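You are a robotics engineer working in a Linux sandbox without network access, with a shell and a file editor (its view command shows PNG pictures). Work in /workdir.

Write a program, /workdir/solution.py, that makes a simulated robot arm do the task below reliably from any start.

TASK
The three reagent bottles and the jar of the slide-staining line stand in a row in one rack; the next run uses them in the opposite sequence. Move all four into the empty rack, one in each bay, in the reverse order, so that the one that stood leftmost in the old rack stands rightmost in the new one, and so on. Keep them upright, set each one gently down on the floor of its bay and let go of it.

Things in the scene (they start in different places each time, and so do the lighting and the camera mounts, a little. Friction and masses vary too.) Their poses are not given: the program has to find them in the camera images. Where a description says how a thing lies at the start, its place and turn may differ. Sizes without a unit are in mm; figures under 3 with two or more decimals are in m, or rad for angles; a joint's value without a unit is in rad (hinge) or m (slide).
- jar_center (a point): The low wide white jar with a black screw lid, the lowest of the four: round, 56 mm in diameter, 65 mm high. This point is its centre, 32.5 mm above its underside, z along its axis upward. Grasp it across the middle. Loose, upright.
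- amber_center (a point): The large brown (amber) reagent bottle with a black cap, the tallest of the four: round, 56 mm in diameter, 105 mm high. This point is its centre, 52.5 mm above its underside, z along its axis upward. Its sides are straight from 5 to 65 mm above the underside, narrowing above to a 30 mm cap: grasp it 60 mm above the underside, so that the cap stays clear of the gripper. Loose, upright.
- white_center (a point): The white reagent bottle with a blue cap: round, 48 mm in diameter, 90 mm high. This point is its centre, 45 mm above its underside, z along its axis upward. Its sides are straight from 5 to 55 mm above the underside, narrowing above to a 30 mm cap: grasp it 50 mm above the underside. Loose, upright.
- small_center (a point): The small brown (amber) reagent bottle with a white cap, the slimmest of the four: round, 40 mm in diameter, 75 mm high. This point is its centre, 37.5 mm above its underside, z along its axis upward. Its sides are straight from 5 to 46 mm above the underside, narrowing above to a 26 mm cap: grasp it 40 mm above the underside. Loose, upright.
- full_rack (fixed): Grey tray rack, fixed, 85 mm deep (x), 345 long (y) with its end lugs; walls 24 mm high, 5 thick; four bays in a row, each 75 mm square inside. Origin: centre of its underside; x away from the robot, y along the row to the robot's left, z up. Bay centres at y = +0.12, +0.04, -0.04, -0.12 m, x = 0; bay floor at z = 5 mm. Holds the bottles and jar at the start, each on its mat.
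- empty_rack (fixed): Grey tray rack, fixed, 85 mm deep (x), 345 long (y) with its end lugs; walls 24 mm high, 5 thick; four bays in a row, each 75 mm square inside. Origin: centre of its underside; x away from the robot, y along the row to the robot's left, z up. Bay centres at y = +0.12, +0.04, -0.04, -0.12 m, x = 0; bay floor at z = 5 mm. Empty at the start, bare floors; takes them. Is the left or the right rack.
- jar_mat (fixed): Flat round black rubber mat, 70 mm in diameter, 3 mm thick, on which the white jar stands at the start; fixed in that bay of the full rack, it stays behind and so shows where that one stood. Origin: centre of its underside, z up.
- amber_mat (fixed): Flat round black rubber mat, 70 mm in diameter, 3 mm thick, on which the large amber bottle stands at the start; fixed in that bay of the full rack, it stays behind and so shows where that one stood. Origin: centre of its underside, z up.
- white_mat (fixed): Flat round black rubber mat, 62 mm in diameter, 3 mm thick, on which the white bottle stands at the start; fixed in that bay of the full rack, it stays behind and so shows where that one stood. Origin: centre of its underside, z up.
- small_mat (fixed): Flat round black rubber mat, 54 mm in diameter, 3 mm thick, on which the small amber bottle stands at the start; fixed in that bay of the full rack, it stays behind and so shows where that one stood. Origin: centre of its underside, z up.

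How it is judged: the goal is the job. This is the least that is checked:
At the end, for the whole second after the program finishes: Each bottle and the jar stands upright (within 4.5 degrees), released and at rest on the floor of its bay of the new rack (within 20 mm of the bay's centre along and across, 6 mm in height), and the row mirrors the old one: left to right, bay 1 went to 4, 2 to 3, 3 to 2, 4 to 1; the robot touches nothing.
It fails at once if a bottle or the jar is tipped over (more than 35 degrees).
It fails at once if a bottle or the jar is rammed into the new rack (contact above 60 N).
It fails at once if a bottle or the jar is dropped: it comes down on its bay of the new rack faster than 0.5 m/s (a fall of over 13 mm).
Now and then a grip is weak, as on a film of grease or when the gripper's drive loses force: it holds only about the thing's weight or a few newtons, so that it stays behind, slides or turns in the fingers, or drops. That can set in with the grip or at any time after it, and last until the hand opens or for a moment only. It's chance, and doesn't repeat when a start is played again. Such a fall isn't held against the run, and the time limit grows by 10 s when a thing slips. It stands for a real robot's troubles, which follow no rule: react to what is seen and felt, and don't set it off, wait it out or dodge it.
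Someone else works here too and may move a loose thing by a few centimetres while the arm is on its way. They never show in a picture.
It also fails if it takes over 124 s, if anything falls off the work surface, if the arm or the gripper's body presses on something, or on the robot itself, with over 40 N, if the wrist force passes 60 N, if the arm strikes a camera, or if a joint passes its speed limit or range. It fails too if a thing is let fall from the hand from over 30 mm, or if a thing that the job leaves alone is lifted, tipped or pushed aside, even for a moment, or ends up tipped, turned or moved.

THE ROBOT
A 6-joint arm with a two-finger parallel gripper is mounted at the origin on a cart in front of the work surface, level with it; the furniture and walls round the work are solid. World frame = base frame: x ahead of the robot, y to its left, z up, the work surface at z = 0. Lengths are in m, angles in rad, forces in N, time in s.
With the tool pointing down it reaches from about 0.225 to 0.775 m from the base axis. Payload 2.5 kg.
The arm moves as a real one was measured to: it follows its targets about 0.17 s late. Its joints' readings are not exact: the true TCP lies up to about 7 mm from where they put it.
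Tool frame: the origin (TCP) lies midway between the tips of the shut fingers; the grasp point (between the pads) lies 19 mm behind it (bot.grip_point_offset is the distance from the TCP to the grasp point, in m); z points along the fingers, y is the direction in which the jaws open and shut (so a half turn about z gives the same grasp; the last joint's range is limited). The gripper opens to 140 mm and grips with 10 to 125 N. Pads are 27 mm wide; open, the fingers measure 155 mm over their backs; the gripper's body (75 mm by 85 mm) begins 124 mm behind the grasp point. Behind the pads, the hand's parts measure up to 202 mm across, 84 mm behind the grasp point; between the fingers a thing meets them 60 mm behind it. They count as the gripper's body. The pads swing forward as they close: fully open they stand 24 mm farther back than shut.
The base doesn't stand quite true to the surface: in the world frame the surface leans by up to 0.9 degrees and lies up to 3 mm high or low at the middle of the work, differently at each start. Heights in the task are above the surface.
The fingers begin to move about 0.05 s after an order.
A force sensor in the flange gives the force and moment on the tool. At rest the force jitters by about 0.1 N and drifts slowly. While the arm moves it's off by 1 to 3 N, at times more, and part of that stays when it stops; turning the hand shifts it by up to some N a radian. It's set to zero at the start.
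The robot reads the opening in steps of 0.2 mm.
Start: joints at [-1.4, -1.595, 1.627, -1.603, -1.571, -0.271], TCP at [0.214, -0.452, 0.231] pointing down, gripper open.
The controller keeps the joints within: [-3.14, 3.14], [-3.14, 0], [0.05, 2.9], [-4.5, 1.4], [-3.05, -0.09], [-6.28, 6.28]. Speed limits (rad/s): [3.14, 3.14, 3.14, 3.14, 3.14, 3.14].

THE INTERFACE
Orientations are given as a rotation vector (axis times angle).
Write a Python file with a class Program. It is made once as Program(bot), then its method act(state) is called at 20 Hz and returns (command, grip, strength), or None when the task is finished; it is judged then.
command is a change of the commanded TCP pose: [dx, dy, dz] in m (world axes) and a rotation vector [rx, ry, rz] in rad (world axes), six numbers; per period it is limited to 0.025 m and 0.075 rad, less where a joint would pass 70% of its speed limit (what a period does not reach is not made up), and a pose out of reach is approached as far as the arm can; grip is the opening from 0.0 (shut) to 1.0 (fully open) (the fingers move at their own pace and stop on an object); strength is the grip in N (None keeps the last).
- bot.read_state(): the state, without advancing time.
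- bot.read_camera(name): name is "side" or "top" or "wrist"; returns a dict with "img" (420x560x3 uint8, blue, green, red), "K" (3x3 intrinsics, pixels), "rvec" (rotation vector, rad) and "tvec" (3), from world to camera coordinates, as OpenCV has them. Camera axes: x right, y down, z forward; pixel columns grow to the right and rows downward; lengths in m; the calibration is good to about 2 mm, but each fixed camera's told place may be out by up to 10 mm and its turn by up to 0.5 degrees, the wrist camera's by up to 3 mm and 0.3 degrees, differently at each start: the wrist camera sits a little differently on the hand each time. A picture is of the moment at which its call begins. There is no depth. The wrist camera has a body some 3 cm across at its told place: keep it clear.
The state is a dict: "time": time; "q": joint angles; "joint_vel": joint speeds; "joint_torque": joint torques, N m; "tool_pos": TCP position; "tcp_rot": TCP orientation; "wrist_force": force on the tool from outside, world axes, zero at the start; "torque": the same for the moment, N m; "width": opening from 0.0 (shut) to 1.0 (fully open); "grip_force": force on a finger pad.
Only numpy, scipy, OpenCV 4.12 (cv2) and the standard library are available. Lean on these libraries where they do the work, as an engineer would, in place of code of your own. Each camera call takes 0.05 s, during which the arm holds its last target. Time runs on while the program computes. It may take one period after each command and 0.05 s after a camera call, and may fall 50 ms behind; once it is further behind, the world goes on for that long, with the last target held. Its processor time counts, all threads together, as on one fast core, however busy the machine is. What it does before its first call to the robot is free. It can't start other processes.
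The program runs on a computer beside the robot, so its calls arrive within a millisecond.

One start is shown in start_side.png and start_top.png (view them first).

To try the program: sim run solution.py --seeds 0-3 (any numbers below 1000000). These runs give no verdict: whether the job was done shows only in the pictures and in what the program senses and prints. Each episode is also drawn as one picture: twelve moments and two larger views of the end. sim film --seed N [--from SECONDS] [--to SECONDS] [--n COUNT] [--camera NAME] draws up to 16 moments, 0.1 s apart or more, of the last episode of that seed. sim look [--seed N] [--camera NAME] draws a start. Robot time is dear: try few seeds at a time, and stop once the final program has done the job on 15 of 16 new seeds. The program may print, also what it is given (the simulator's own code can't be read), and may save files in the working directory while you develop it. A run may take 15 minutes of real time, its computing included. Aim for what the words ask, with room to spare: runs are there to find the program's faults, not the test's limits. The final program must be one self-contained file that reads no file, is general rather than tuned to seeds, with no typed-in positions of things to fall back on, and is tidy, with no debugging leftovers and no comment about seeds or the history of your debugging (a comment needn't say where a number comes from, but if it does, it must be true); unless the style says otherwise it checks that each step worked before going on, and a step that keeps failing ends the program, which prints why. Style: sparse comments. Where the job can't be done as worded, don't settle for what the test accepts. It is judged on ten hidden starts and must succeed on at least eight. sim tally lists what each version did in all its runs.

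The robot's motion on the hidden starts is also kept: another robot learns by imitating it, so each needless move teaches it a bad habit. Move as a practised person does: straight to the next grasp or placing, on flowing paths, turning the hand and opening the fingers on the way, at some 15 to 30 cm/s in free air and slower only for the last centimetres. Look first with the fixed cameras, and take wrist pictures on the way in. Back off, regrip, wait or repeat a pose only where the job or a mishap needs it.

View /workdir/start_side.png

View /workdir/start_top.png

```bash
cd /workdir; ls -la; sim --help; sim run --help; sim look --help; sim film --help; nproc; python3 -c "import cv2,scipy,numpy;print(cv2.__version__,scipy.__version__,numpy.__version__)"
```

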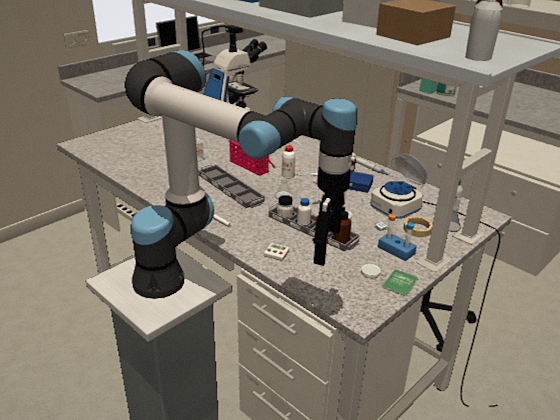

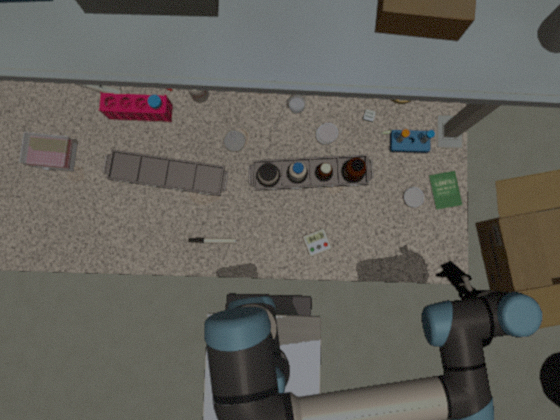

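```text
total 824
drwxr-xr-x  3 agent agent   4096 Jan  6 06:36 .
drwxr-xr-x 23 root  root    4096 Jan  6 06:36 ..
drwxr-xr-x  2 agent agent   4096 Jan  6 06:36 pics
-rw-r--r--  1 agent agent 432347 Jan  1  1970 start_side.png
-rw-r--r--  1 agent agent 393495 Jan  1  1970 start_top.png
usage: sim [-h] {run,look,film,tally} ...

positional arguments:
  {run,look,film,tally}

options:
  -h, --help            show this help message and exit
usage: sim run [-h] [--seeds SEEDS] [--film] program

positional arguments:
  program

options:
  -h, --help     show this help message and exit
  --seeds SEEDS
  --film
usage: sim look [-h] [--seed SEED] [--camera CAMERA]

options:
  -h, --help       show this help message and exit
  --seed SEED
  --camera CAMERA
usage: sim film [-h] [--seed SEED] [--from START] [--to STOP] [--n N]
                [--camera CAMERA]

options:
  -h, --help       show this help message and exit
  --seed SEED
  --from START
  --to STOP
  --n N
  --camera CAMERA
4
4.12.0 1.16.1 2.3.5
```

```bash
cd /workdir; mkdir -p d; for s in 1 2 3 4 5 6; do sim look --seed $s --camera top; done; sim look --seed 1 --camera wrist; sim look --seed 1 --camera side; ls pics; sim tally
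```

```text
picture: /workdir/pics/look_1.png
picture: /workdir/pics/look_2.png
picture: /workdir/pics/look_3.png
picture: /workdir/pics/look_4.png
picture: /workdir/pics/look_5.png
picture: /workdir/pics/look_6.png
picture: /workdir/pics/look_7.png
picture: /workdir/pics/look_8.png
look_1.png
look_2.png
look_3.png
look_4.png
look_5.png
look_6.png
look_7.png
look_8.png
no runs yet
```

```bash
cd /workdir; python3 -c "
import cv2,numpy as np
im=[cv2.imread(f'pics/look_{i}.png') for i in range(1,9)]
print([i.shape for i in im])
cv2.imwrite('d/m.png',np.vstack([np.hstack(im[:3]),np.hstack(im[3:6]),np.hstack(im[6:]+[im[0]*0])]))"
```

View /workdir/d/m.png

```text
[(420, 560, 3), (420, 560, 3), (420, 560, 3), (420, 560, 3), (420, 560, 3), (420, 560, 3), (420, 560, 3), (420, 560, 3)]
```

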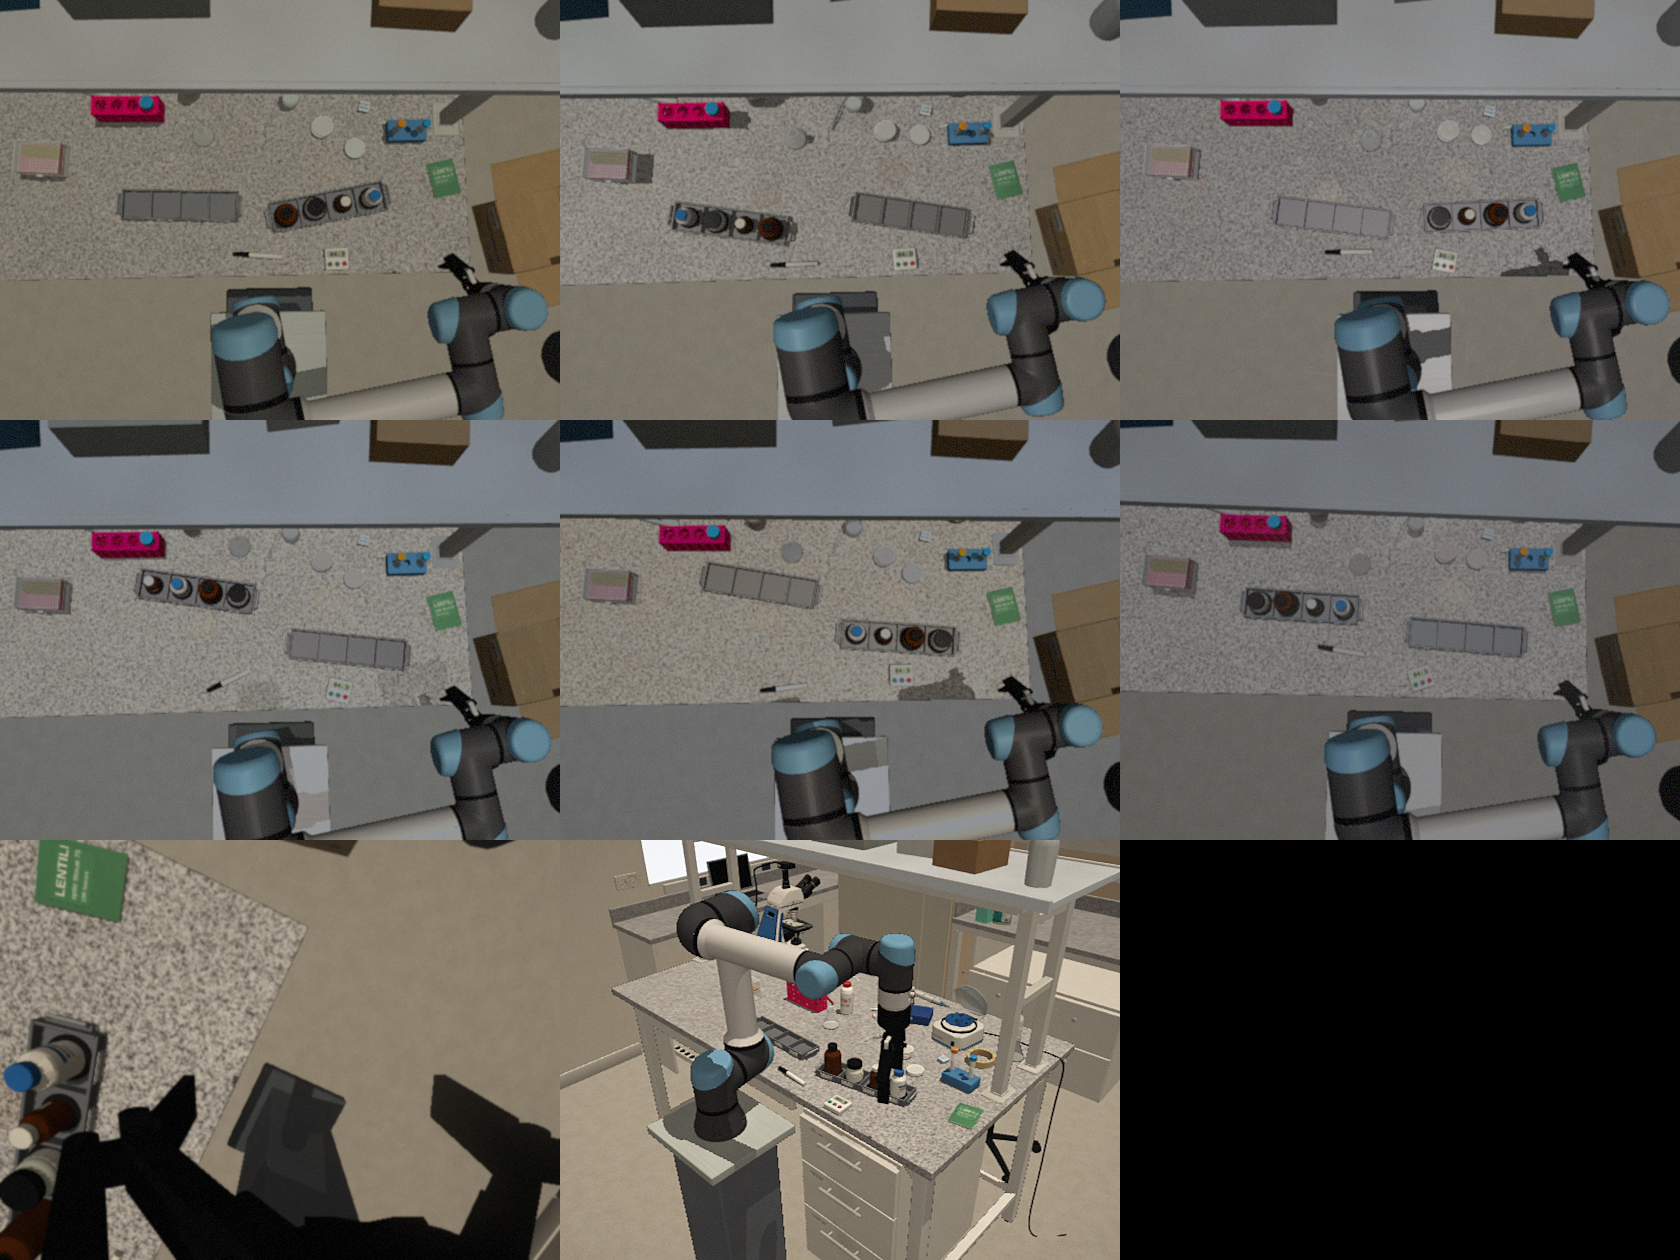

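```bash
cd /workdir; cat > probe0.py <<'E'
import numpy as np, pickle, os, glob
class Program:
    def __init__(s,bot):
        s.bot=bot
        d={n:bot.read_camera(n) for n in ("top","side","wrist")}
        d['state']=bot.read_state()
        print([a for a in dir(bot) if not a.startswith('_')], bot.grip_point_offset)
        k=len(glob.glob('/workdir/d/start_*.pkl'))
        pickle.dump(d,open(f'/workdir/d/start_{int(d["top"]["img"].sum())}.pkl','wb'))
        np.set_printoptions(precision=4,suppress=True)
        for n in ("top","side","wrist"): print(n,d[n]['K'].ravel(),d[n]['rvec'],d[n]['tvec'])
        print(d['state'])
    def act(s,st): return None
E
time sim run probe0.py --seeds 1-3; ls d
```

```text
seed 1: ran (1.45 s)
  peaks (forces smoothed over 0.04 s; joint_speed as a share of its limit): {'wrist_N': 0.02, 'joint_speed': 0.0}
  printed:
    ['MotionError', 'grip_point_offset', 'read_camera', 'read_state'] 0.0188
    top [574.9591   0.     275.7225   0.     574.9591 200.1839   0.       0.
       1.    ] [ 2.1609 -2.2024  0.0899] [-0.0059  0.4514  1.5854]
    side [557.1421   0.     277.9315   0.     557.1421 211.7781   0.       0.
       1.    ] [ 1.9864 -0.8783  0.4609] [-0.3502  0.2111  1.6288]
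    wrist [353.0707   0.     274.8168   0.     353.0707 208.975    0.       0.
       1.    ] [-0.6745  3.0037  0.3231] [0.024  0.461  0.5669]
    {'time': 0.15, 'q': array([-1.4003, -1.5945,  1.6272, -1.6035, -1.5708, -0.2713]), 'joint_vel': array([-0.0008, -0.0002,  0.0004, -0.0013, -0.0009,  0.0003]), 'joint_torque': array([  0.2863, -22.7379, -23.6745,  -2.607 ,   0.0418,  -0.0172]), 'tool_pos': array([ 0.2138, -0.452 ,  0.2312]), 'tcp_rot': array([ 2.6542, -1.6807,  0.    ]), 'wrist_force': array([ 0.1293, -0.0241,  0.0229]), 'torque': array([-0.0016, -0.0044,  0.0094]), 'grip_force': 0.0, 'width': 1.0003499999999999}
seed 2: ran (1.45 s)
  peaks (forces smoothed over 0.04 s; joint_speed as a share of its limit): {'wrist_N': 0.01, 'joint_speed': 0.0}
  printed:
    ['MotionError', 'grip_point_offset', 'read_camera', 'read_state'] 0.0188
    top [574.9591   0.     275.7225   0.     574.9591 200.1839   0.       0.
       1.    ] [ 2.1214 -2.188   0.1067] [0.0001 0.4757 1.6032]
    side [557.1421   0.     277.9315   0.     557.1421 211.7781   0.       0.
       1.    ] [ 1.9396 -0.8494  0.4657] [-0.333   0.2581  1.6175]
    wrist [353.0707   0.     274.8168   0.     353.0707 208.975    0.       0.
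       1.    ] [-0.6745  3.0037  0.3231] [0.024  0.461  0.5669]
    {'time': 0.15, 'q': array([-1.4003, -1.5945,  1.6272, -1.6035, -1.5708, -0.2713]), 'joint_vel': array([ 0.0029,  0.0004, -0.0018,  0.0015,  0.0008,  0.0005]), 'joint_torque': array([ -0.2806, -22.3754, -23.752 ,  -2.6298,   0.0114,   0.0001]), 'tool_pos': array([ 0.2138, -0.452 ,  0.2312]), 'tcp_rot': array([ 2.6542, -1.6807,  0.    ]), 'wrist_force': array([-0.0932,  0.0378,  0.0743]), 'torque': array([-0.0026, -0.0121,  0.006 ]), 'grip_force': 0.0, 'width': 1.0003499999999999}
seed 3: ran (1.45 s)
  peaks (forces smoothed over 0.04 s; joint_speed as a share of its limit): {'wrist_N': 0.02, 'joint_speed': 0.0}
  printed:
    ['MotionError', 'grip_point_offset', 'read_camera', 'read_state'] 0.0188
    top [574.9591   0.     275.7225   0.     574.9591 200.1839   0.       0.
       1.    ] [ 2.1474 -2.1745  0.1179] [-0.0156  0.4669  1.5945]
    side [557.1421   0.     277.9315   0.     557.1421 211.7781   0.       0.
       1.    ] [ 1.9786 -0.8094  0.5167] [-0.3482  0.1971  1.6273]
    wrist [353.0707   0.     274.8168   0.     353.0707 208.975    0.       0.
       1.    ] [-0.6745  3.0037  0.3231] [0.024  0.461  0.5669]
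    {'time': 0.15, 'q': array([-1.4003, -1.5945,  1.6272, -1.6035, -1.5708, -0.2713]), 'joint_vel': array([-0.0009, -0.0006, -0.0014,  0.0003, -0.    ,  0.0007]), 'joint_torque': array([ -0.3495, -22.7067, -23.6716,  -2.6133,  -0.0245,   0.0022]), 'tool_pos': array([ 0.2138, -0.452 ,  0.2312]), 'tcp_rot': array([-2.6542,  1.6807,  0.    ]), 'wrist_force': array([ 0.0719, -0.0708, -0.1679]), 'torque': array([-0.0018, -0.0007, -0.0096]), 'grip_force': 0.0, 'width': 1.0003499999999999}
3 run
m.png
start_77005032.pkl
start_78015055.pkl
start_79479411.pkl

real	0m3.358s
user	0m0.027s
sys	0m0.005s
```

```bash
cd /workdir; python3 -c "
import pickle,glob,cv2,numpy as np
from scipy.spatial.transform import Rotation as R
np.set_printoptions(precision=4,suppress=True)
ims=[]
for f in sorted(glob.glob('d/start*')):
  d=pickle.load(open(f,'rb'));print(f)
  for n in ('top','side','wrist'):
    Rc=cv2.Rodrigues(d[n]['rvec'])[0];C=-Rc.T@d[n]['tvec'];print(n,C,Rc[2])
  Rt=R.from_rotvec(d['state']['tcp_rot']).as_matrix();print(Rt)
  print('cam in tool',Rt.T@(C-d['state']['tool_pos']));print(Rt.T@Rc.T)
  ims.append(cv2.resize(d['top']['img'][150:280,90:430],None,fx=4,fy=4,interpolation=cv2.INTER_CUBIC))
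cv2.imwrite('d/m.png',np.vstack(ims))
"
```

View /workdir/d/m.png

```text
d/start_77005032.pkl
top [ 0.3232 -0.0094  1.6164] [ 0.0798 -0.0032 -0.9968]
side [-0.6756 -1.1281  1.0446] [ 0.6131  0.5807 -0.5356]
wrist [ 0.2655 -0.506   0.456 ] [-0.0903  0.1924 -0.9772]
[[ 0.4276 -0.904  -0.    ]
 [-0.904  -0.4276 -0.    ]
 [ 0.      0.     -1.    ]]
cam in tool [ 0.071  -0.0237 -0.2248]
[[-0.     -0.9772 -0.2125]
 [ 1.      0.0001 -0.0007]
 [ 0.0007 -0.2125  0.9772]]
d/start_78015055.pkl
top [ 0.2833 -0.0274  1.637 ] [ 0.1132  0.0037 -0.9936]
side [-0.7217 -1.1366  0.9978] [ 0.6333  0.5904 -0.5003]
wrist [ 0.2655 -0.506   0.456 ] [-0.0903  0.1924 -0.9772]
[[ 0.4276 -0.904  -0.    ]
 [-0.904  -0.4276  0.    ]
 [-0.     -0.     -1.    ]]
cam in tool [ 0.0709 -0.0237 -0.2248]
[[-0.0001 -0.9772 -0.2125]
 [ 1.      0.     -0.0007]
 [ 0.0007 -0.2125  0.9772]]
d/start_79479411.pkl
top [ 0.2885 -0.0373  1.6468] [ 0.1146  0.0139 -0.9933]
side [-0.685  -1.1421  1.01  ] [ 0.6242  0.6083 -0.4903]
wrist [ 0.2655 -0.506   0.456 ] [-0.0903  0.1924 -0.9772]
[[ 0.4276 -0.904  -0.    ]
 [-0.904  -0.4276 -0.    ]
 [ 0.      0.     -1.    ]]
cam in tool [ 0.071  -0.0237 -0.2248]
[[-0.0001 -0.9772 -0.2125]
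 [ 1.      0.0001 -0.0007]
 [ 0.0007 -0.2125  0.9772]]
```

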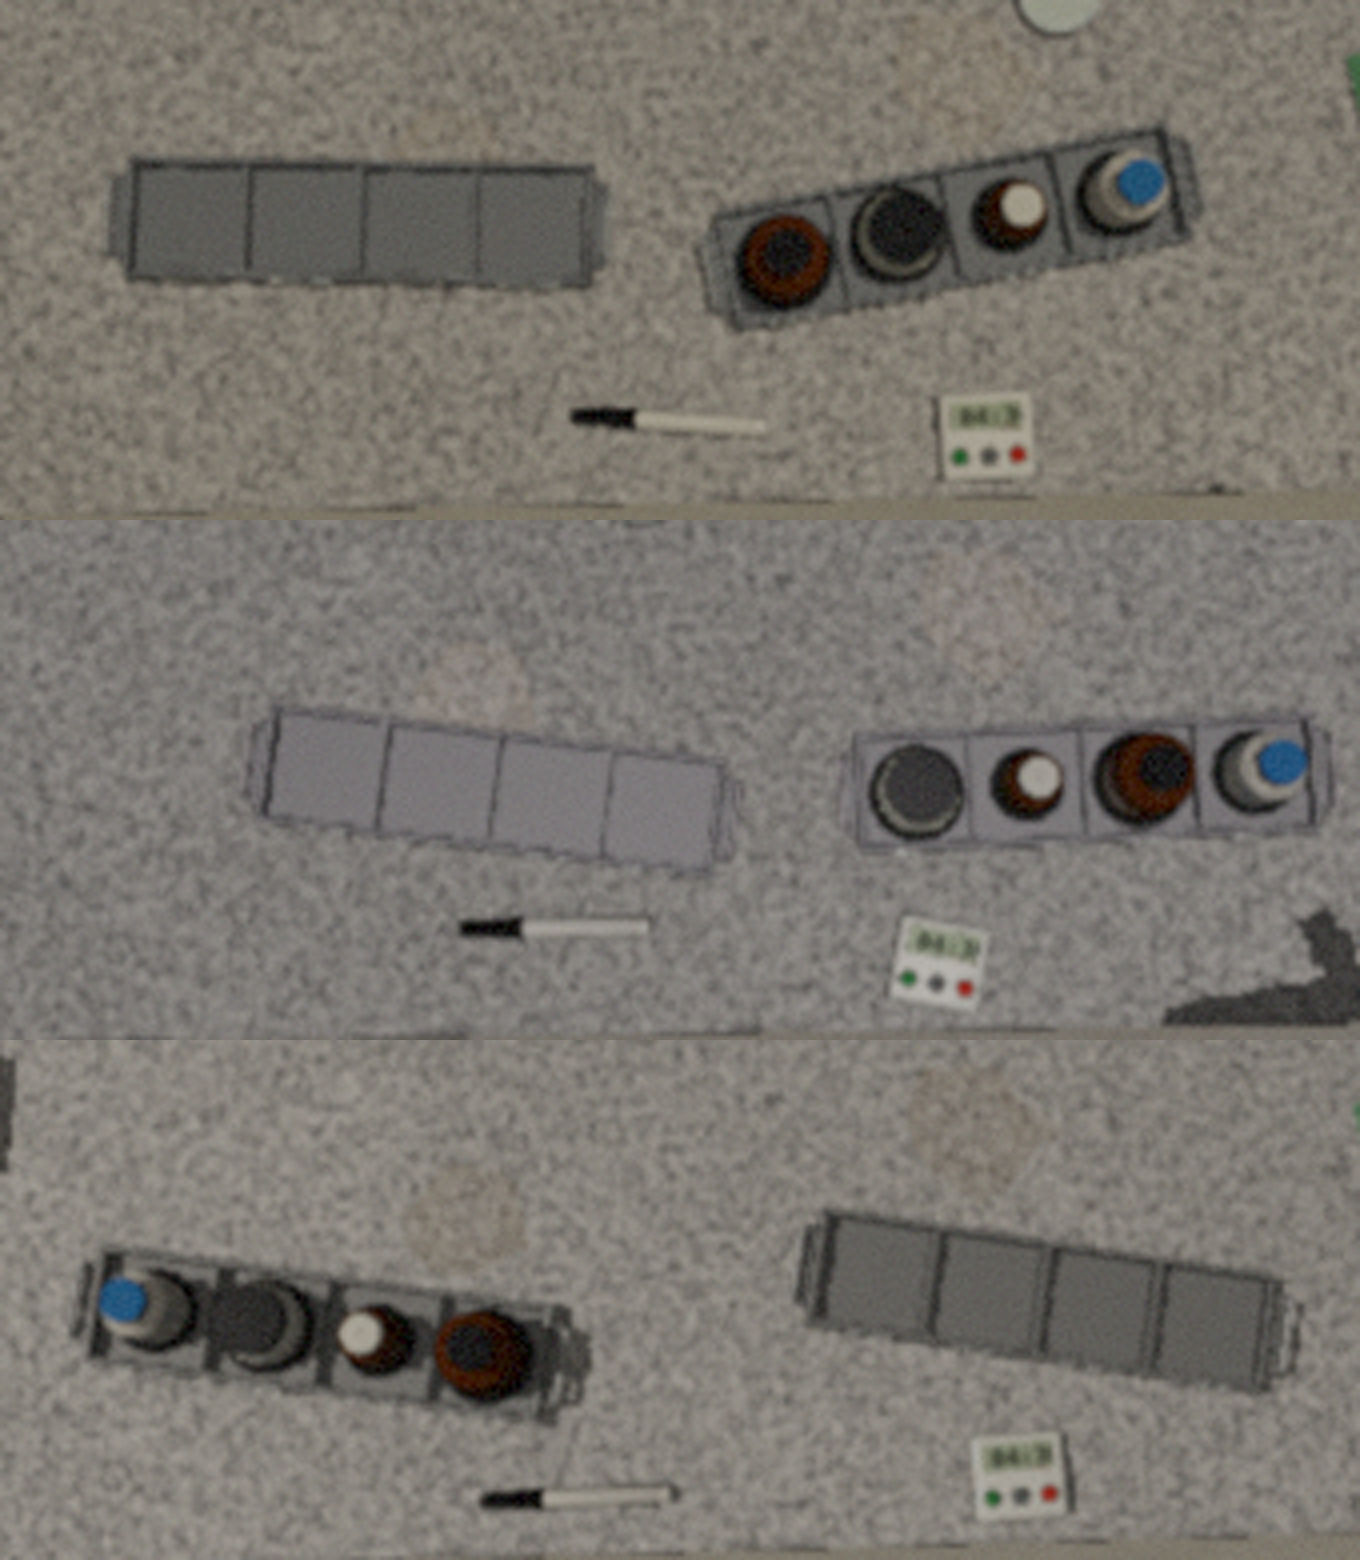

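```bash
cd /workdir; for s in $(seq 7 36); do sim look --seed $s --camera top >/dev/null; done; mkdir -p d/top; for i in 1 2 3 4 5 6; do cp pics/look_$i.png d/top/$i.png; done; for i in $(seq 9 38); do cp pics/look_$i.png d/top/$((i-2)).png; done
python3 -c "
import cv2,numpy as np,pickle
im=[cv2.imread(f'd/top/{i}.png')[80:290,60:460] for i in range(7,37)]+[np.zeros((210,400,3),np.uint8)]*2
cv2.imwrite('d/m.png',np.vstack([np.hstack(im[i:i+4]) for i in range(0,32,4)]))
d=pickle.load(open('d/start_77005032.pkl','rb'))
s=d['side'];im=cv2.resize(s['img'],None,fx=2.5,fy=2.5)
t=d['top'];Rc=cv2.Rodrigues(t['rvec'])[0];C=-Rc.T@t['tvec']
for z in (.5,.6,.7,.8,.9):
  P=[]
  for uv in ((150,90),(559,92)):
    r=Rc.T@np.linalg.inv(t['K'])@[*uv,1];P.append(C+r*(z-C[2])/r[2])
  P[1]=P[0]+(P[1]-P[0])*(-.6-P[0][1])/(P[1][1]-P[0][1])
  print(P)
  p=cv2.projectPoints(np.array(P),s['rvec'],s['tvec'],s['K'],None)[0].reshape(-1,2)*2.5
  cv2.line(im,tuple(p[0].astype(int).tolist()),tuple(p[1].astype(int).tolist()),(0,0,255));cv2.putText(im,str(z),tuple(p[1].astype(int).tolist()),0,.6,(0,0,255))
cv2.imwrite('d/m2.png',im)
"
```

View /workdir/d/m.png

View /workdir/d/m2.png

```text
[array([0.63585679, 0.23147355, 0.5       ]), array([ 0.61622231, -0.6       ,  0.5       ])]
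[array([0.60784996, 0.20989975, 0.6       ]), array([ 0.58872492, -0.6       ,  0.6       ])]
[array([0.57984313, 0.18832596, 0.7       ]), array([ 0.56122754, -0.6       ,  0.7       ])]
[array([0.55183631, 0.16675217, 0.8       ]), array([ 0.53373016, -0.6       ,  0.8       ])]
[array([0.52382948, 0.14517837, 0.9       ]), array([ 0.50623277, -0.6       ,  0.9       ])]
```

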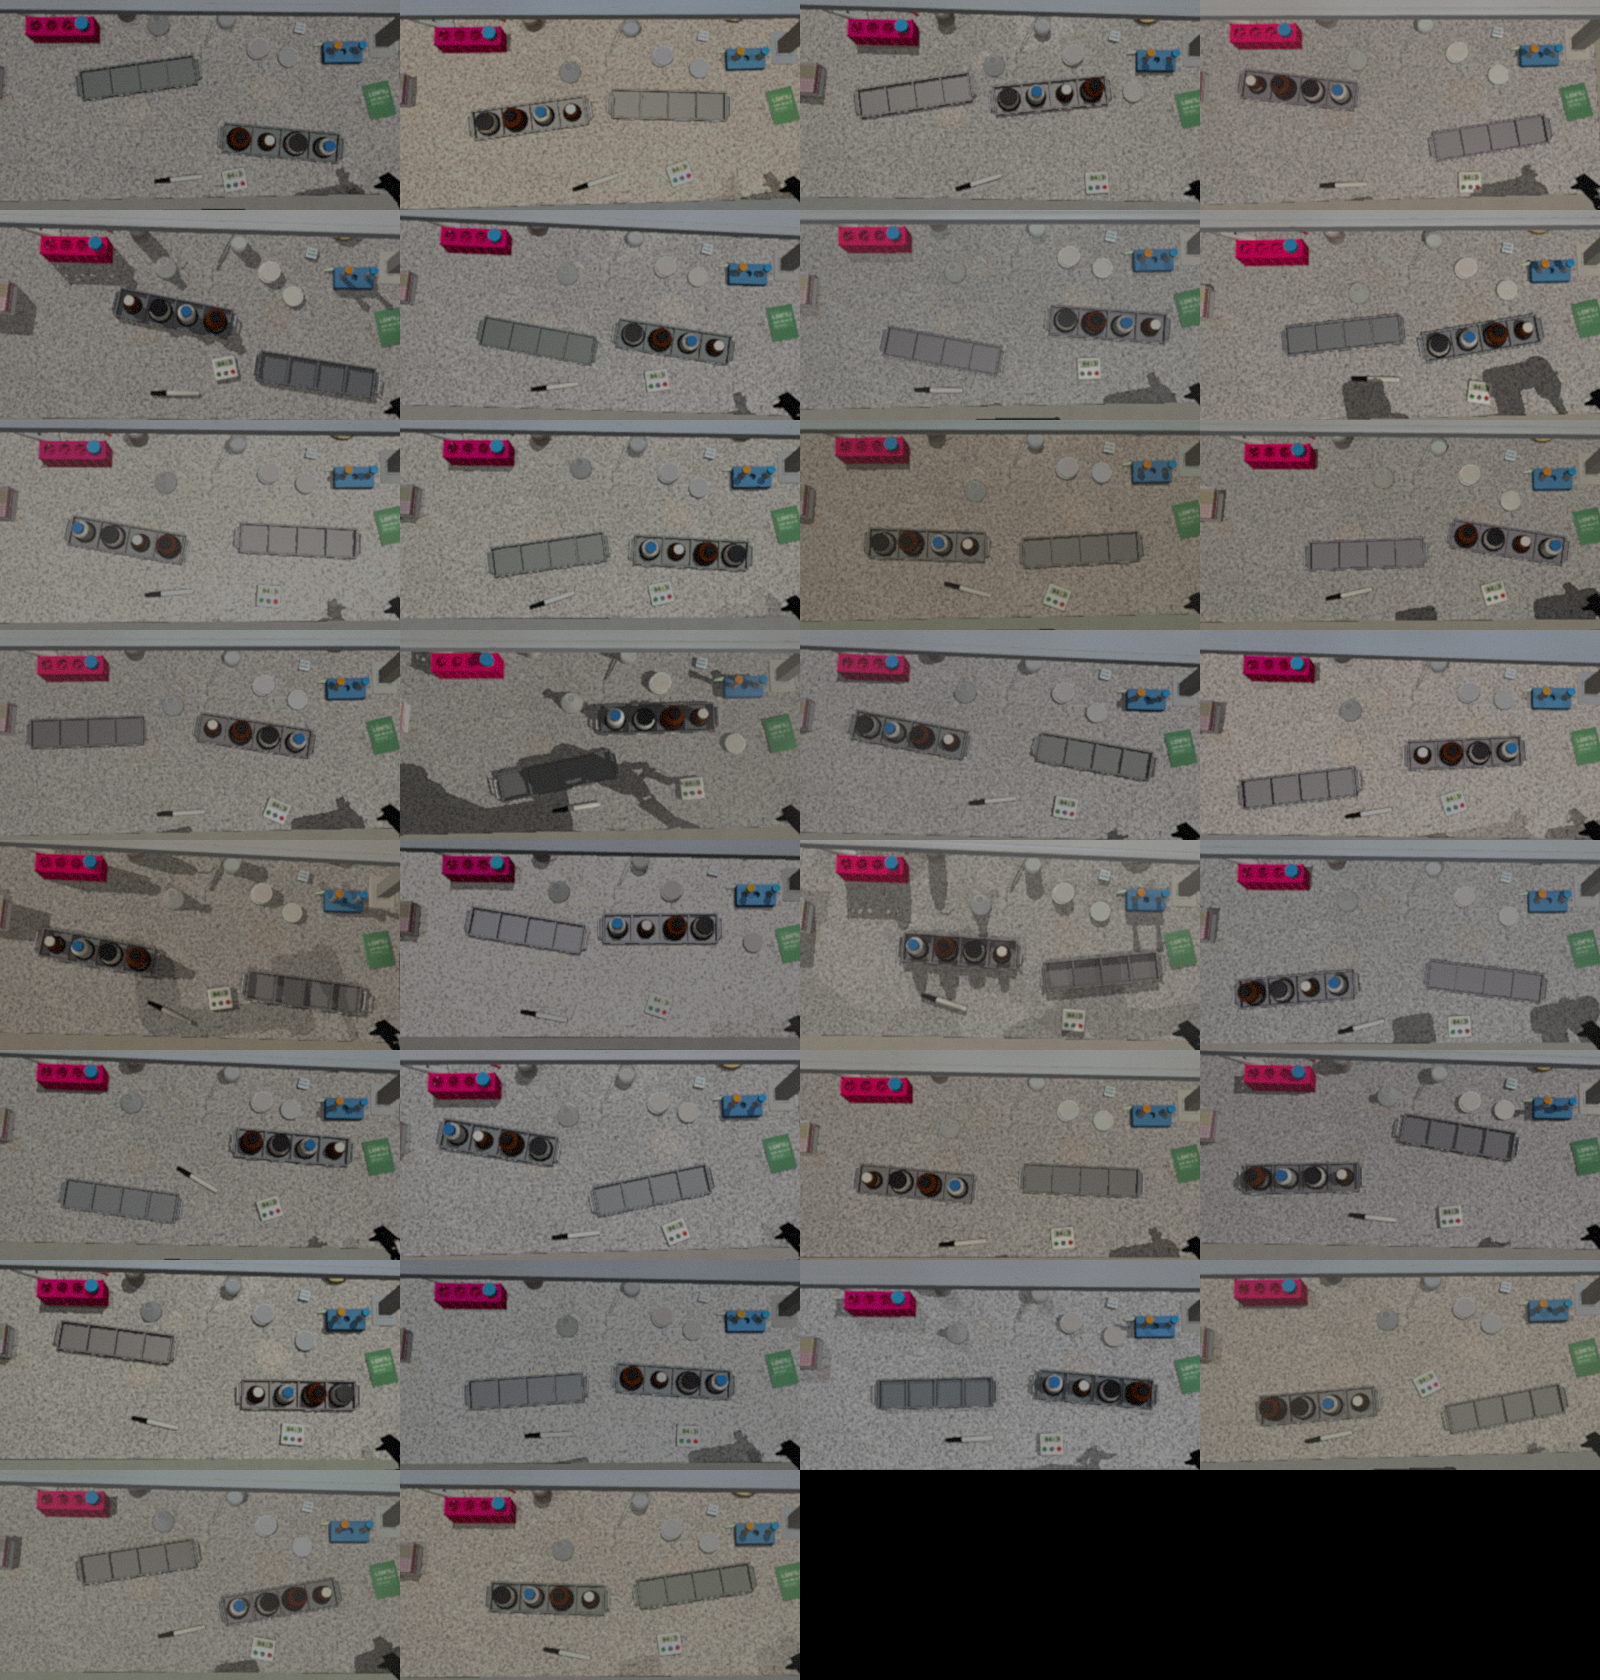

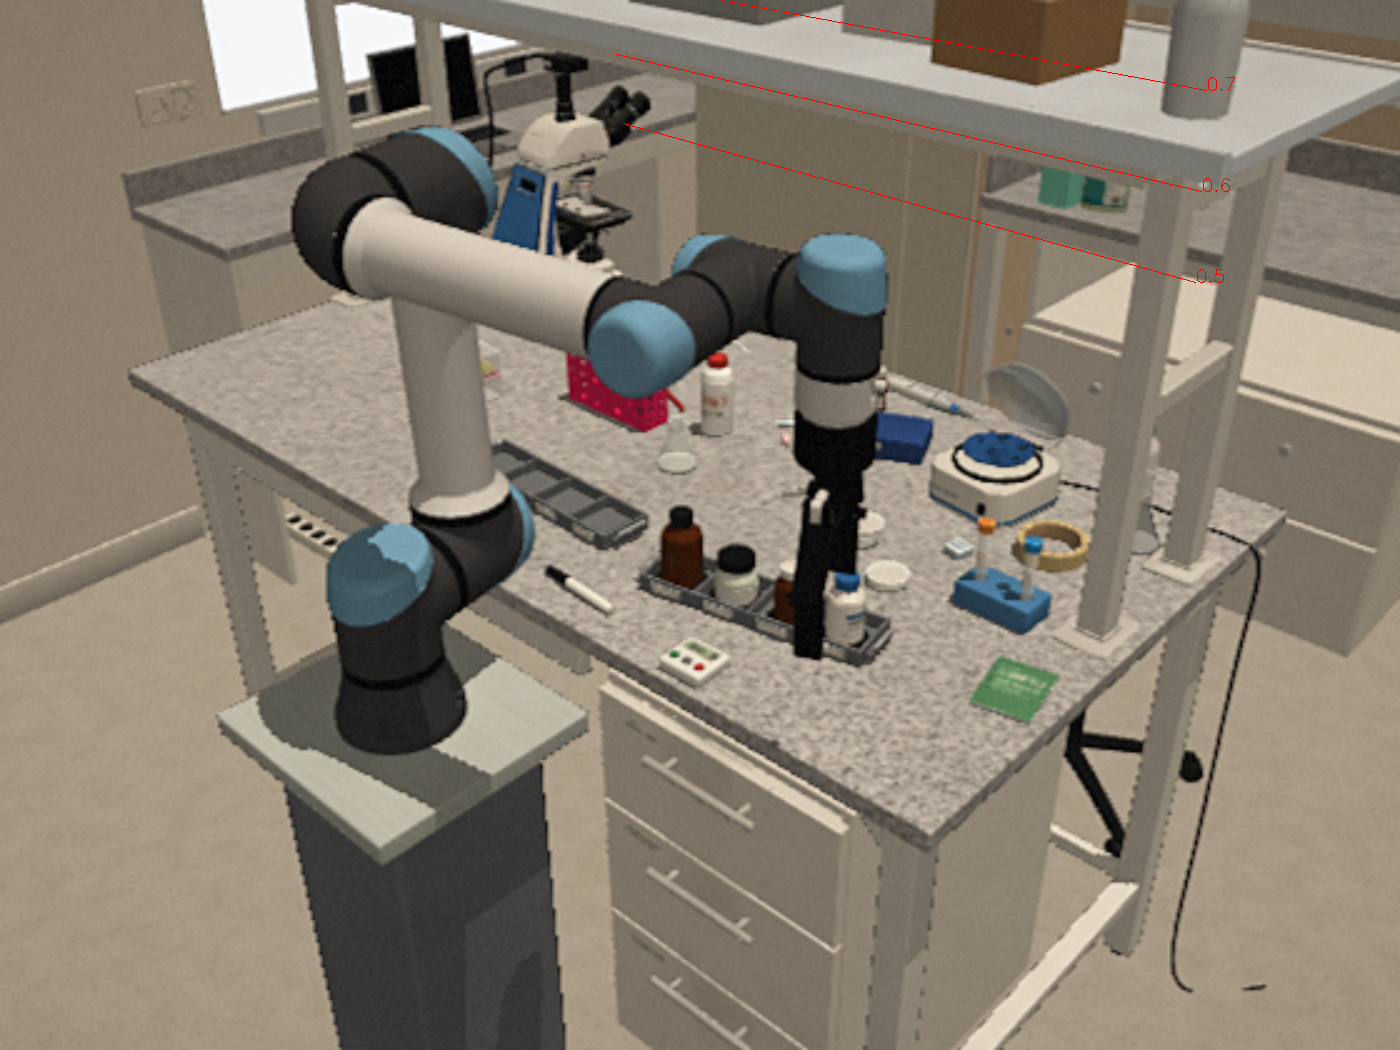

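```bash
cd /workdir; cat > vis.py <<'E'
import itertools
from dataclasses import dataclass
import cv2
import numpy as np
from scipy.spatial.transform import Rotation

BAYS = np.array([-0.12, -0.04, 0.04, 0.12])

@dataclass(frozen=True)
class Kind:
    name: str
    radius: float
    height: float
    shoulder: float
    cap_radius: float
    grasp: float
    cap: str
    body: str

KINDS = (
    Kind("jar", 0.028, 0.065, 0.050, 0.026, 0.038, "black", "white"),
    Kind("amber bottle", 0.028, 0.105, 0.065, 0.015, 0.060, "black", "amber"),
    Kind("white bottle", 0.024, 0.090, 0.055, 0.015, 0.050, "blue", "white"),
    Kind("small bottle", 0.020, 0.075, 0.046, 0.013, 0.040, "white", "amber"),
)

def turn(a):
    return np.array([[np.cos(a), -np.sin(a)], [np.sin(a), np.cos(a)]])

def ramp(v, lo, hi):
    return np.clip((v - lo) / (hi - lo), 0, 1)

class View:
    def __init__(self, shot):
        self.img = shot["img"]
        R = cv2.Rodrigues(np.asarray(shot["rvec"], float))[0]
        self.P = shot["K"] @ np.c_[R, shot["tvec"]]
        self.eye = -R.T @ shot["tvec"]
    def project(self, p):
        h = p @ self.P[:, :3].T + self.P[:, 3]
        return h[..., :2] / h[..., 2:]
    def plan(self, img, centre, z, half, res, yaw=0.0):
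        """rows run along x, columns along y"""
        n = np.round(np.asarray(half) / res).astype(int)
        A = np.zeros((4, 3))
        A[:2, :2] = turn(yaw)[:, ::-1] * res
        A[:, 2] = *(centre - turn(yaw) @ (n * res)), z, 1
        return cv2.warpPerspective(img, self.P @ A, (2 * n[1] + 1, 2 * n[0] + 1),
            flags=cv2.INTER_LINEAR | cv2.WARP_INVERSE_MAP, borderMode=cv2.BORDER_REPLICATE)

def colours(img, ref):
    b, g, r = cv2.split(cv2.blur(img.astype(np.float32), (2,2)) if 0 else img.astype(np.float32) / ref.astype(np.float32))
    lum = (b + g + r) / 3
    blue = ramp((b - r) / (b + r + 0.2), 0.12, 0.3)
    amber = ramp((r - np.maximum(b,g)) / (r + 0.12), 0.12, 0.35) * ramp((g-b)/(r+.1), -0.15, -0.05) * ramp(lum,.7,.5)
    plain = (1 - blue) * (1 - amber)
    return {"blue": blue, "amber": amber, "black": plain * ramp(lum, 0.75, 0.4), "white": plain * ramp(lum, 0.45, 0.9)}

def ring(r0, r1, res):
    n = int(r1 / res) + 2
    d = np.hypot(*np.mgrid[-n:n + 1, -n:n + 1]) * res
    k = ramp(d, r1 + res / 2, r1 - res / 2) * ramp(d, r0 - res, r0)
    return (k / k.sum()).astype(np.float32)

def likeness(view, col, k, centre, half, res, base):
    def layer(c, h, r0, r1):
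        return cv2.filter2D(view.plan(col[c], centre, base + h, half, res), -1, ring(r0, r1, res))
    cap = layer(k.cap, k.height, 0, k.cap_radius * .9)
    if k.name == "jar":
        return np.clip(cap - 0.5*layer("black", k.height, .034, .042) - 2*layer("amber", k.height, 0, .03), 0,1)
    body = layer(k.body, k.shoulder + .008, k.cap_radius + .002, k.radius)
    if k.cap == "blue":
        return np.clip(cap - layer("blue", k.height, .022, .03),0,1)
    return cap * ramp(body, 0, .6)

def shifted(a, di, dj):
    return np.roll(a, (-int(round(di)), -int(round(dj))), (0, 1))

AREA = np.array([0.46, 0.0]); HALF = (0.22, 0.52)
def survey(view):
    res = 0.0025
    ref = np.median(view.plan(view.img, AREA, 0, (0.12, 0.4), 0.01).reshape(-1, 3), 0)
    col = colours(view.img, ref)
    maps = [likeness(view, col, k, AREA, HALF, 0.005, 0.008) for k in KINDS]
    wide = [cv2.blur(cv2.dilate(m, np.ones((3, 3))),(3,3)) for m in maps]
    best = (-1,)
    for yaw in np.radians(np.arange(-20, 21, 4)):
        at = [[shifted(m, *(turn(yaw) @ (0, b) / .005)) for b in BAYS] for m in wide]
        for order in itertools.permutations(range(4)):
            s = sum(at[k][i] for i, k in enumerate(order))
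            _, v, _, loc = cv2.minMaxLoc(s)
            if v > best[0]:
                best = v, order, yaw, AREA - HALF + np.array(loc[::-1]) * .005
    v, order, yaw, c = best
    grid = AREA - HALF + np.moveaxis(np.indices(maps[0].shape), 0, -1) * .005
    spots = []
    for b, k in zip(BAYS, order):
        m = maps[k] * (np.linalg.norm(grid - c - turn(yaw) @ (0, b), axis=-1) < .025)
        w = np.maximum(m - .7 * m.max(), 0)
        spots.append((np.tensordot(w, grid, 2) / w.sum(), m.max()))
    grey = np.log(view.img.astype(np.float32).mean(2) + 8)
    out=[]
    for a in np.radians(np.arange(-18, 18.1, 1.5)):
        mid = np.array([AREA[0], -np.sign(c[1]) * 0.24]); half=np.array([0.25,0.36])
        g = view.plan(grey, mid, 0.02, half, res, a)
        gx, gy = cv2.Sobel(g, -1, 0, 1, scale=1/8), cv2.Sobel(g, -1, 1, 0, scale=1/8)
        rough = np.hypot(gx, gy); unit = np.median(rough)
        side = np.tanh(cv2.blur(np.abs(cv2.blur(gx, (29, 1))),(1,3)) / unit)
        cross = np.tanh(cv2.blur(np.abs(cv2.blur(gy, (1, 27))),(3,1)) / unit)
        inner = np.tanh(cv2.blur(rough, (19, 19)) / unit)
        s = sum(shifted(side, x / res, y / res) for x in (-.041, .041) for y in BAYS) / 8
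        s += sum(shifted(cross, 0, y / res) for y in (-.16, -.08, 0, .08, .16)) / 5
        s -= sum(shifted(inner, 0, y / res) for y in BAYS) / 4
        pts = mid + (np.moveaxis(np.indices(s.shape), 0, -1) * res - half) @ turn(a).T
        s[(np.abs(pts - mid) > (.16,.16)).any(-1)] = -1
        i = np.unravel_index(s.argmax(), s.shape)
        out.append((s[i], pts[i], a))
    out.sort(key=lambda o:-o[0])
    return (v, order, yaw, c, spots), out
E
cat > t1.py <<'E'
from vis import *
import pickle,time
cv2.setNumThreads(1)
t=pickle.load(open('d/start_77005032.pkl','rb'))['top']
ims=[]
for i in range(1,37):
    t['img']=cv2.imread(f'd/top/{i}.png');v=View(t);t0=time.time()
    (s,order,yaw,c,spots),out=survey(v)
    sec=max([o[0] for o in out if np.linalg.norm(o[1]-out[0][1])>.03]+[-1])
    print(i,'%.2f'%s,order,np.round(c,3),np.round([s[1] for s in spots],2),'%.2f %.2f'%(out[0][0],sec),out[0][1].round(3),round(np.degrees(out[0][2])),'%.2f'%(time.time()-t0))
    im=t['img'].copy()
    for (p,_),k in zip(spots,order):
        cv2.circle(im,v.project(np.r_[p,KINDS[k].height+.008]).round().astype(int).tolist(),2,[(255,255,255),(0,255,0),(0,0,255),(255,0,0)][k],-1)
    for b in BAYS: cv2.circle(im,v.project(np.r_[out[0][1]+turn(out[0][2])@(0,b),.02]).round().astype(int).tolist(),2,(0,0,255),-1)
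    ims.append(im[110:280,60:460])
cv2.imwrite('d/m.png',np.vstack([np.hstack(ims[i:i+4]) for i in range(0,36,4)]))
E
python3 t1.py
python3 -c "
import numpy as np
a=[0,-.425,-.3922,0,0,0];d=[.1625,0,0,.1333,.0997,.0996];al=[np.pi/2,0,0,np.pi/2,-np.pi/2,0]
T=np.eye(4)
for q,a,d,al in zip([-1.4003, -1.5945,  1.6272, -1.6035, -1.5708, -0.2713],a,d,al):
  c,s,C,S=np.cos(q),np.sin(q),np.cos(al),np.sin(al);T=T@[[c,-s*C,s*S,a*c],[s,c*C,-c*S,a*s],[0,S,C,d],[0,0,0,1]];print(T[:3,3])"
```

View /workdir/d/m.png

```text
1 3.24 (2, 3, 0, 1) [ 0.43 -0.16] [0.92 0.68 0.77 0.95] 1.63 0.98 [0.438 0.249] -3 0.12
2 2.96 (1, 3, 0, 2) [0.395 0.28 ] [0.91 0.51 0.72 0.93] 1.68 0.46 [ 0.404 -0.224] -9 0.11
3 3.22 (2, 1, 3, 0) [ 0.405 -0.25 ] [0.94 0.93 0.72 0.74] 1.65 0.72 [0.405 0.163] -9 0.11
4 3.26 (0, 1, 2, 3) [0.545 0.205] [0.78 0.89 0.94 0.68] 1.67 0.77 [ 0.364 -0.205] -7 0.10
5 3.13 (0, 1, 3, 2) [ 0.405 -0.185] [0.78 0.89 0.57 0.92] 1.71 0.31 [0.551 0.195] -10 0.11
6 2.61 (2, 3, 1, 0) [0.5  0.25] [0.89 0.26 0.67 0.81] 1.65 0.72 [ 0.398 -0.206] -6 0.11
7 3.18 (2, 0, 3, 1) [ 0.385 -0.195] [0.94 0.76 0.64 0.87] 1.56 0.55 [0.57  0.196] 6 0.11
8 3.31 (3, 2, 1, 0) [0.465 0.225] [0.63 0.93 0.94 0.81] 1.68 0.67 [ 0.487 -0.158] -2 0.11
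9 3.17 (1, 3, 2, 0) [ 0.525 -0.11 ] [0.93 0.58 0.93 0.83] 1.72 1.29 [0.527 0.266] 9 0.10
10 2.96 (2, 0, 1, 3) [0.545 0.31 ] [0.91 0.82 0.81 0.45] 1.72 0.89 [ 0.401 -0.219] 9 0.10
11 3.04 (1, 2, 0, 3) [0.505 0.105] [0.85 0.91 0.73 0.6 ] 1.56 0.54 [ 0.31  -0.294] -10 0.10
12 3.12 (3, 2, 1, 0) [ 0.42  -0.175] [0.61 0.93 0.92 0.84] 1.67 0.72 [0.424 0.202] -12 0.11
13 2.65 (3, 2, 1, 0) [ 0.465 -0.27 ] [0.33 0.93 0.72 0.68] 1.63 0.31 [0.396 0.19 ] -12 0.11
14 3.33 (3, 1, 2, 0) [ 0.43  -0.195] [0.65 0.94 0.94 0.84] 1.58 1.01 [0.447 0.181] 4 0.11
15 2.50 (1, 3, 0, 2) [0.46  0.235] [0.59 0.25 0.78 0.92] 1.75 1.23 [ 0.443 -0.239] -3 0.11
16 3.15 (0, 1, 3, 2) [ 0.415 -0.22 ] [0.78 0.9  0.61 0.93] 1.65 0.78 [0.412 0.17 ] 6 0.10
17 2.61 (3, 2, 1, 0) [0.445 0.235] [0.27 0.92 0.69 0.79] 1.60 0.76 [ 0.417 -0.187] 3 0.11
18 3.15 (2, 3, 0, 1) [ 0.445 -0.265] [0.95 0.63 0.81 0.9 ] 1.67 0.61 [0.413 0.121] 2 0.11
19 2.98 (2, 0, 1, 3) [ 0.495 -0.12 ] [0.91 0.81 0.94 0.41] 1.62 0.37 [0.505 0.341] 2 0.11
20 2.85 (3, 1, 0, 2) [ 0.54 -0.13] [0.44 0.88 0.68 0.93] 0.93 0.55 [0.382 0.154] 10 0.11
21 2.37 (3, 1, 2, 0) [0.505 0.28 ] [0.22 0.47 0.93 0.81] 1.69 0.78 [ 0.427 -0.228] -12 0.11
22 3.08 (2, 0, 1, 3) [ 0.44 -0.15] [0.91 0.78 0.86 0.61] 1.73 0.58 [0.352 0.309] 6 0.11
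23 2.96 (1, 0, 2, 3) [0.485 0.315] [0.85 0.69 0.92 0.63] 1.28 0.97 [ 0.35  -0.261] -9 0.10
24 3.16 (0, 1, 3, 2) [ 0.54 -0.14] [0.77 0.9  0.57 0.95] 1.72 1.06 [0.536 0.236] -10 0.10
25 2.55 (3, 0, 1, 2) [0.485 0.14 ] [0.23 0.75 0.74 0.89] 1.24 0.77 [ 0.391 -0.25 ] 4 0.10
26 3.02 (2, 3, 0, 1) [0.38 0.32] [0.94 0.48 0.74 0.91] 1.57 0.90 [ 0.392 -0.204] -9 0.10
27 3.06 (3, 2, 0, 1) [ 0.515 -0.23 ] [0.61 0.93 0.78 0.83] 1.67 0.51 [0.368 0.25 ] -9 0.10
28 3.14 (0, 1, 3, 2) [0.54  0.315] [0.75 0.89 0.65 0.97] 1.73 0.66 [ 0.387 -0.109] 10 0.11
29 3.17 (2, 1, 0, 3) [0.425 0.265] [0.93 0.88 0.78 0.68] 1.66 0.71 [ 0.416 -0.191] -4 0.11
30 2.91 (3, 0, 2, 1) [0.44  0.305] [0.4  0.78 0.94 0.82] 1.66 0.97 [ 0.539 -0.128] -10 0.10
31 2.99 (0, 1, 2, 3) [ 0.41  -0.245] [0.7  0.88 0.94 0.48] 1.73 1.06 [0.565 0.264] -9 0.10
32 3.16 (2, 0, 3, 1) [ 0.45  -0.175] [0.95 0.77 0.59 0.88] 1.65 0.83 [0.423 0.231] 3 0.10
33 2.95 (1, 0, 3, 2) [ 0.425 -0.235] [0.87 0.66 0.56 0.93] 1.58 -1.00 [0.418 0.215] 0 0.11
34 2.14 (3, 2, 0, 1) [0.385 0.26 ] [0.12 0.91 0.73 0.42] 1.69 0.65 [ 0.364 -0.258] 9 0.11
35 2.52 (3, 1, 0, 2) [ 0.42 -0.19] [0.31 0.55 0.8  0.92] 1.67 0.38 [0.531 0.199] 7 0.11
36 2.72 (3, 1, 2, 0) [0.44  0.175] [0.22 0.82 0.94 0.8 ] 1.67 1.02 [ 0.456 -0.23 ] 7 0.11
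[0.     0.     0.1625]
[ 0.00170912 -0.00992706  0.58738061]
[-0.06480047  0.37637967  0.57455795]
[-0.19616771  0.35376246  0.57455795]
[-0.21308396  0.45201688  0.57455832]
[-0.21308366  0.4520173   0.47495832]
```

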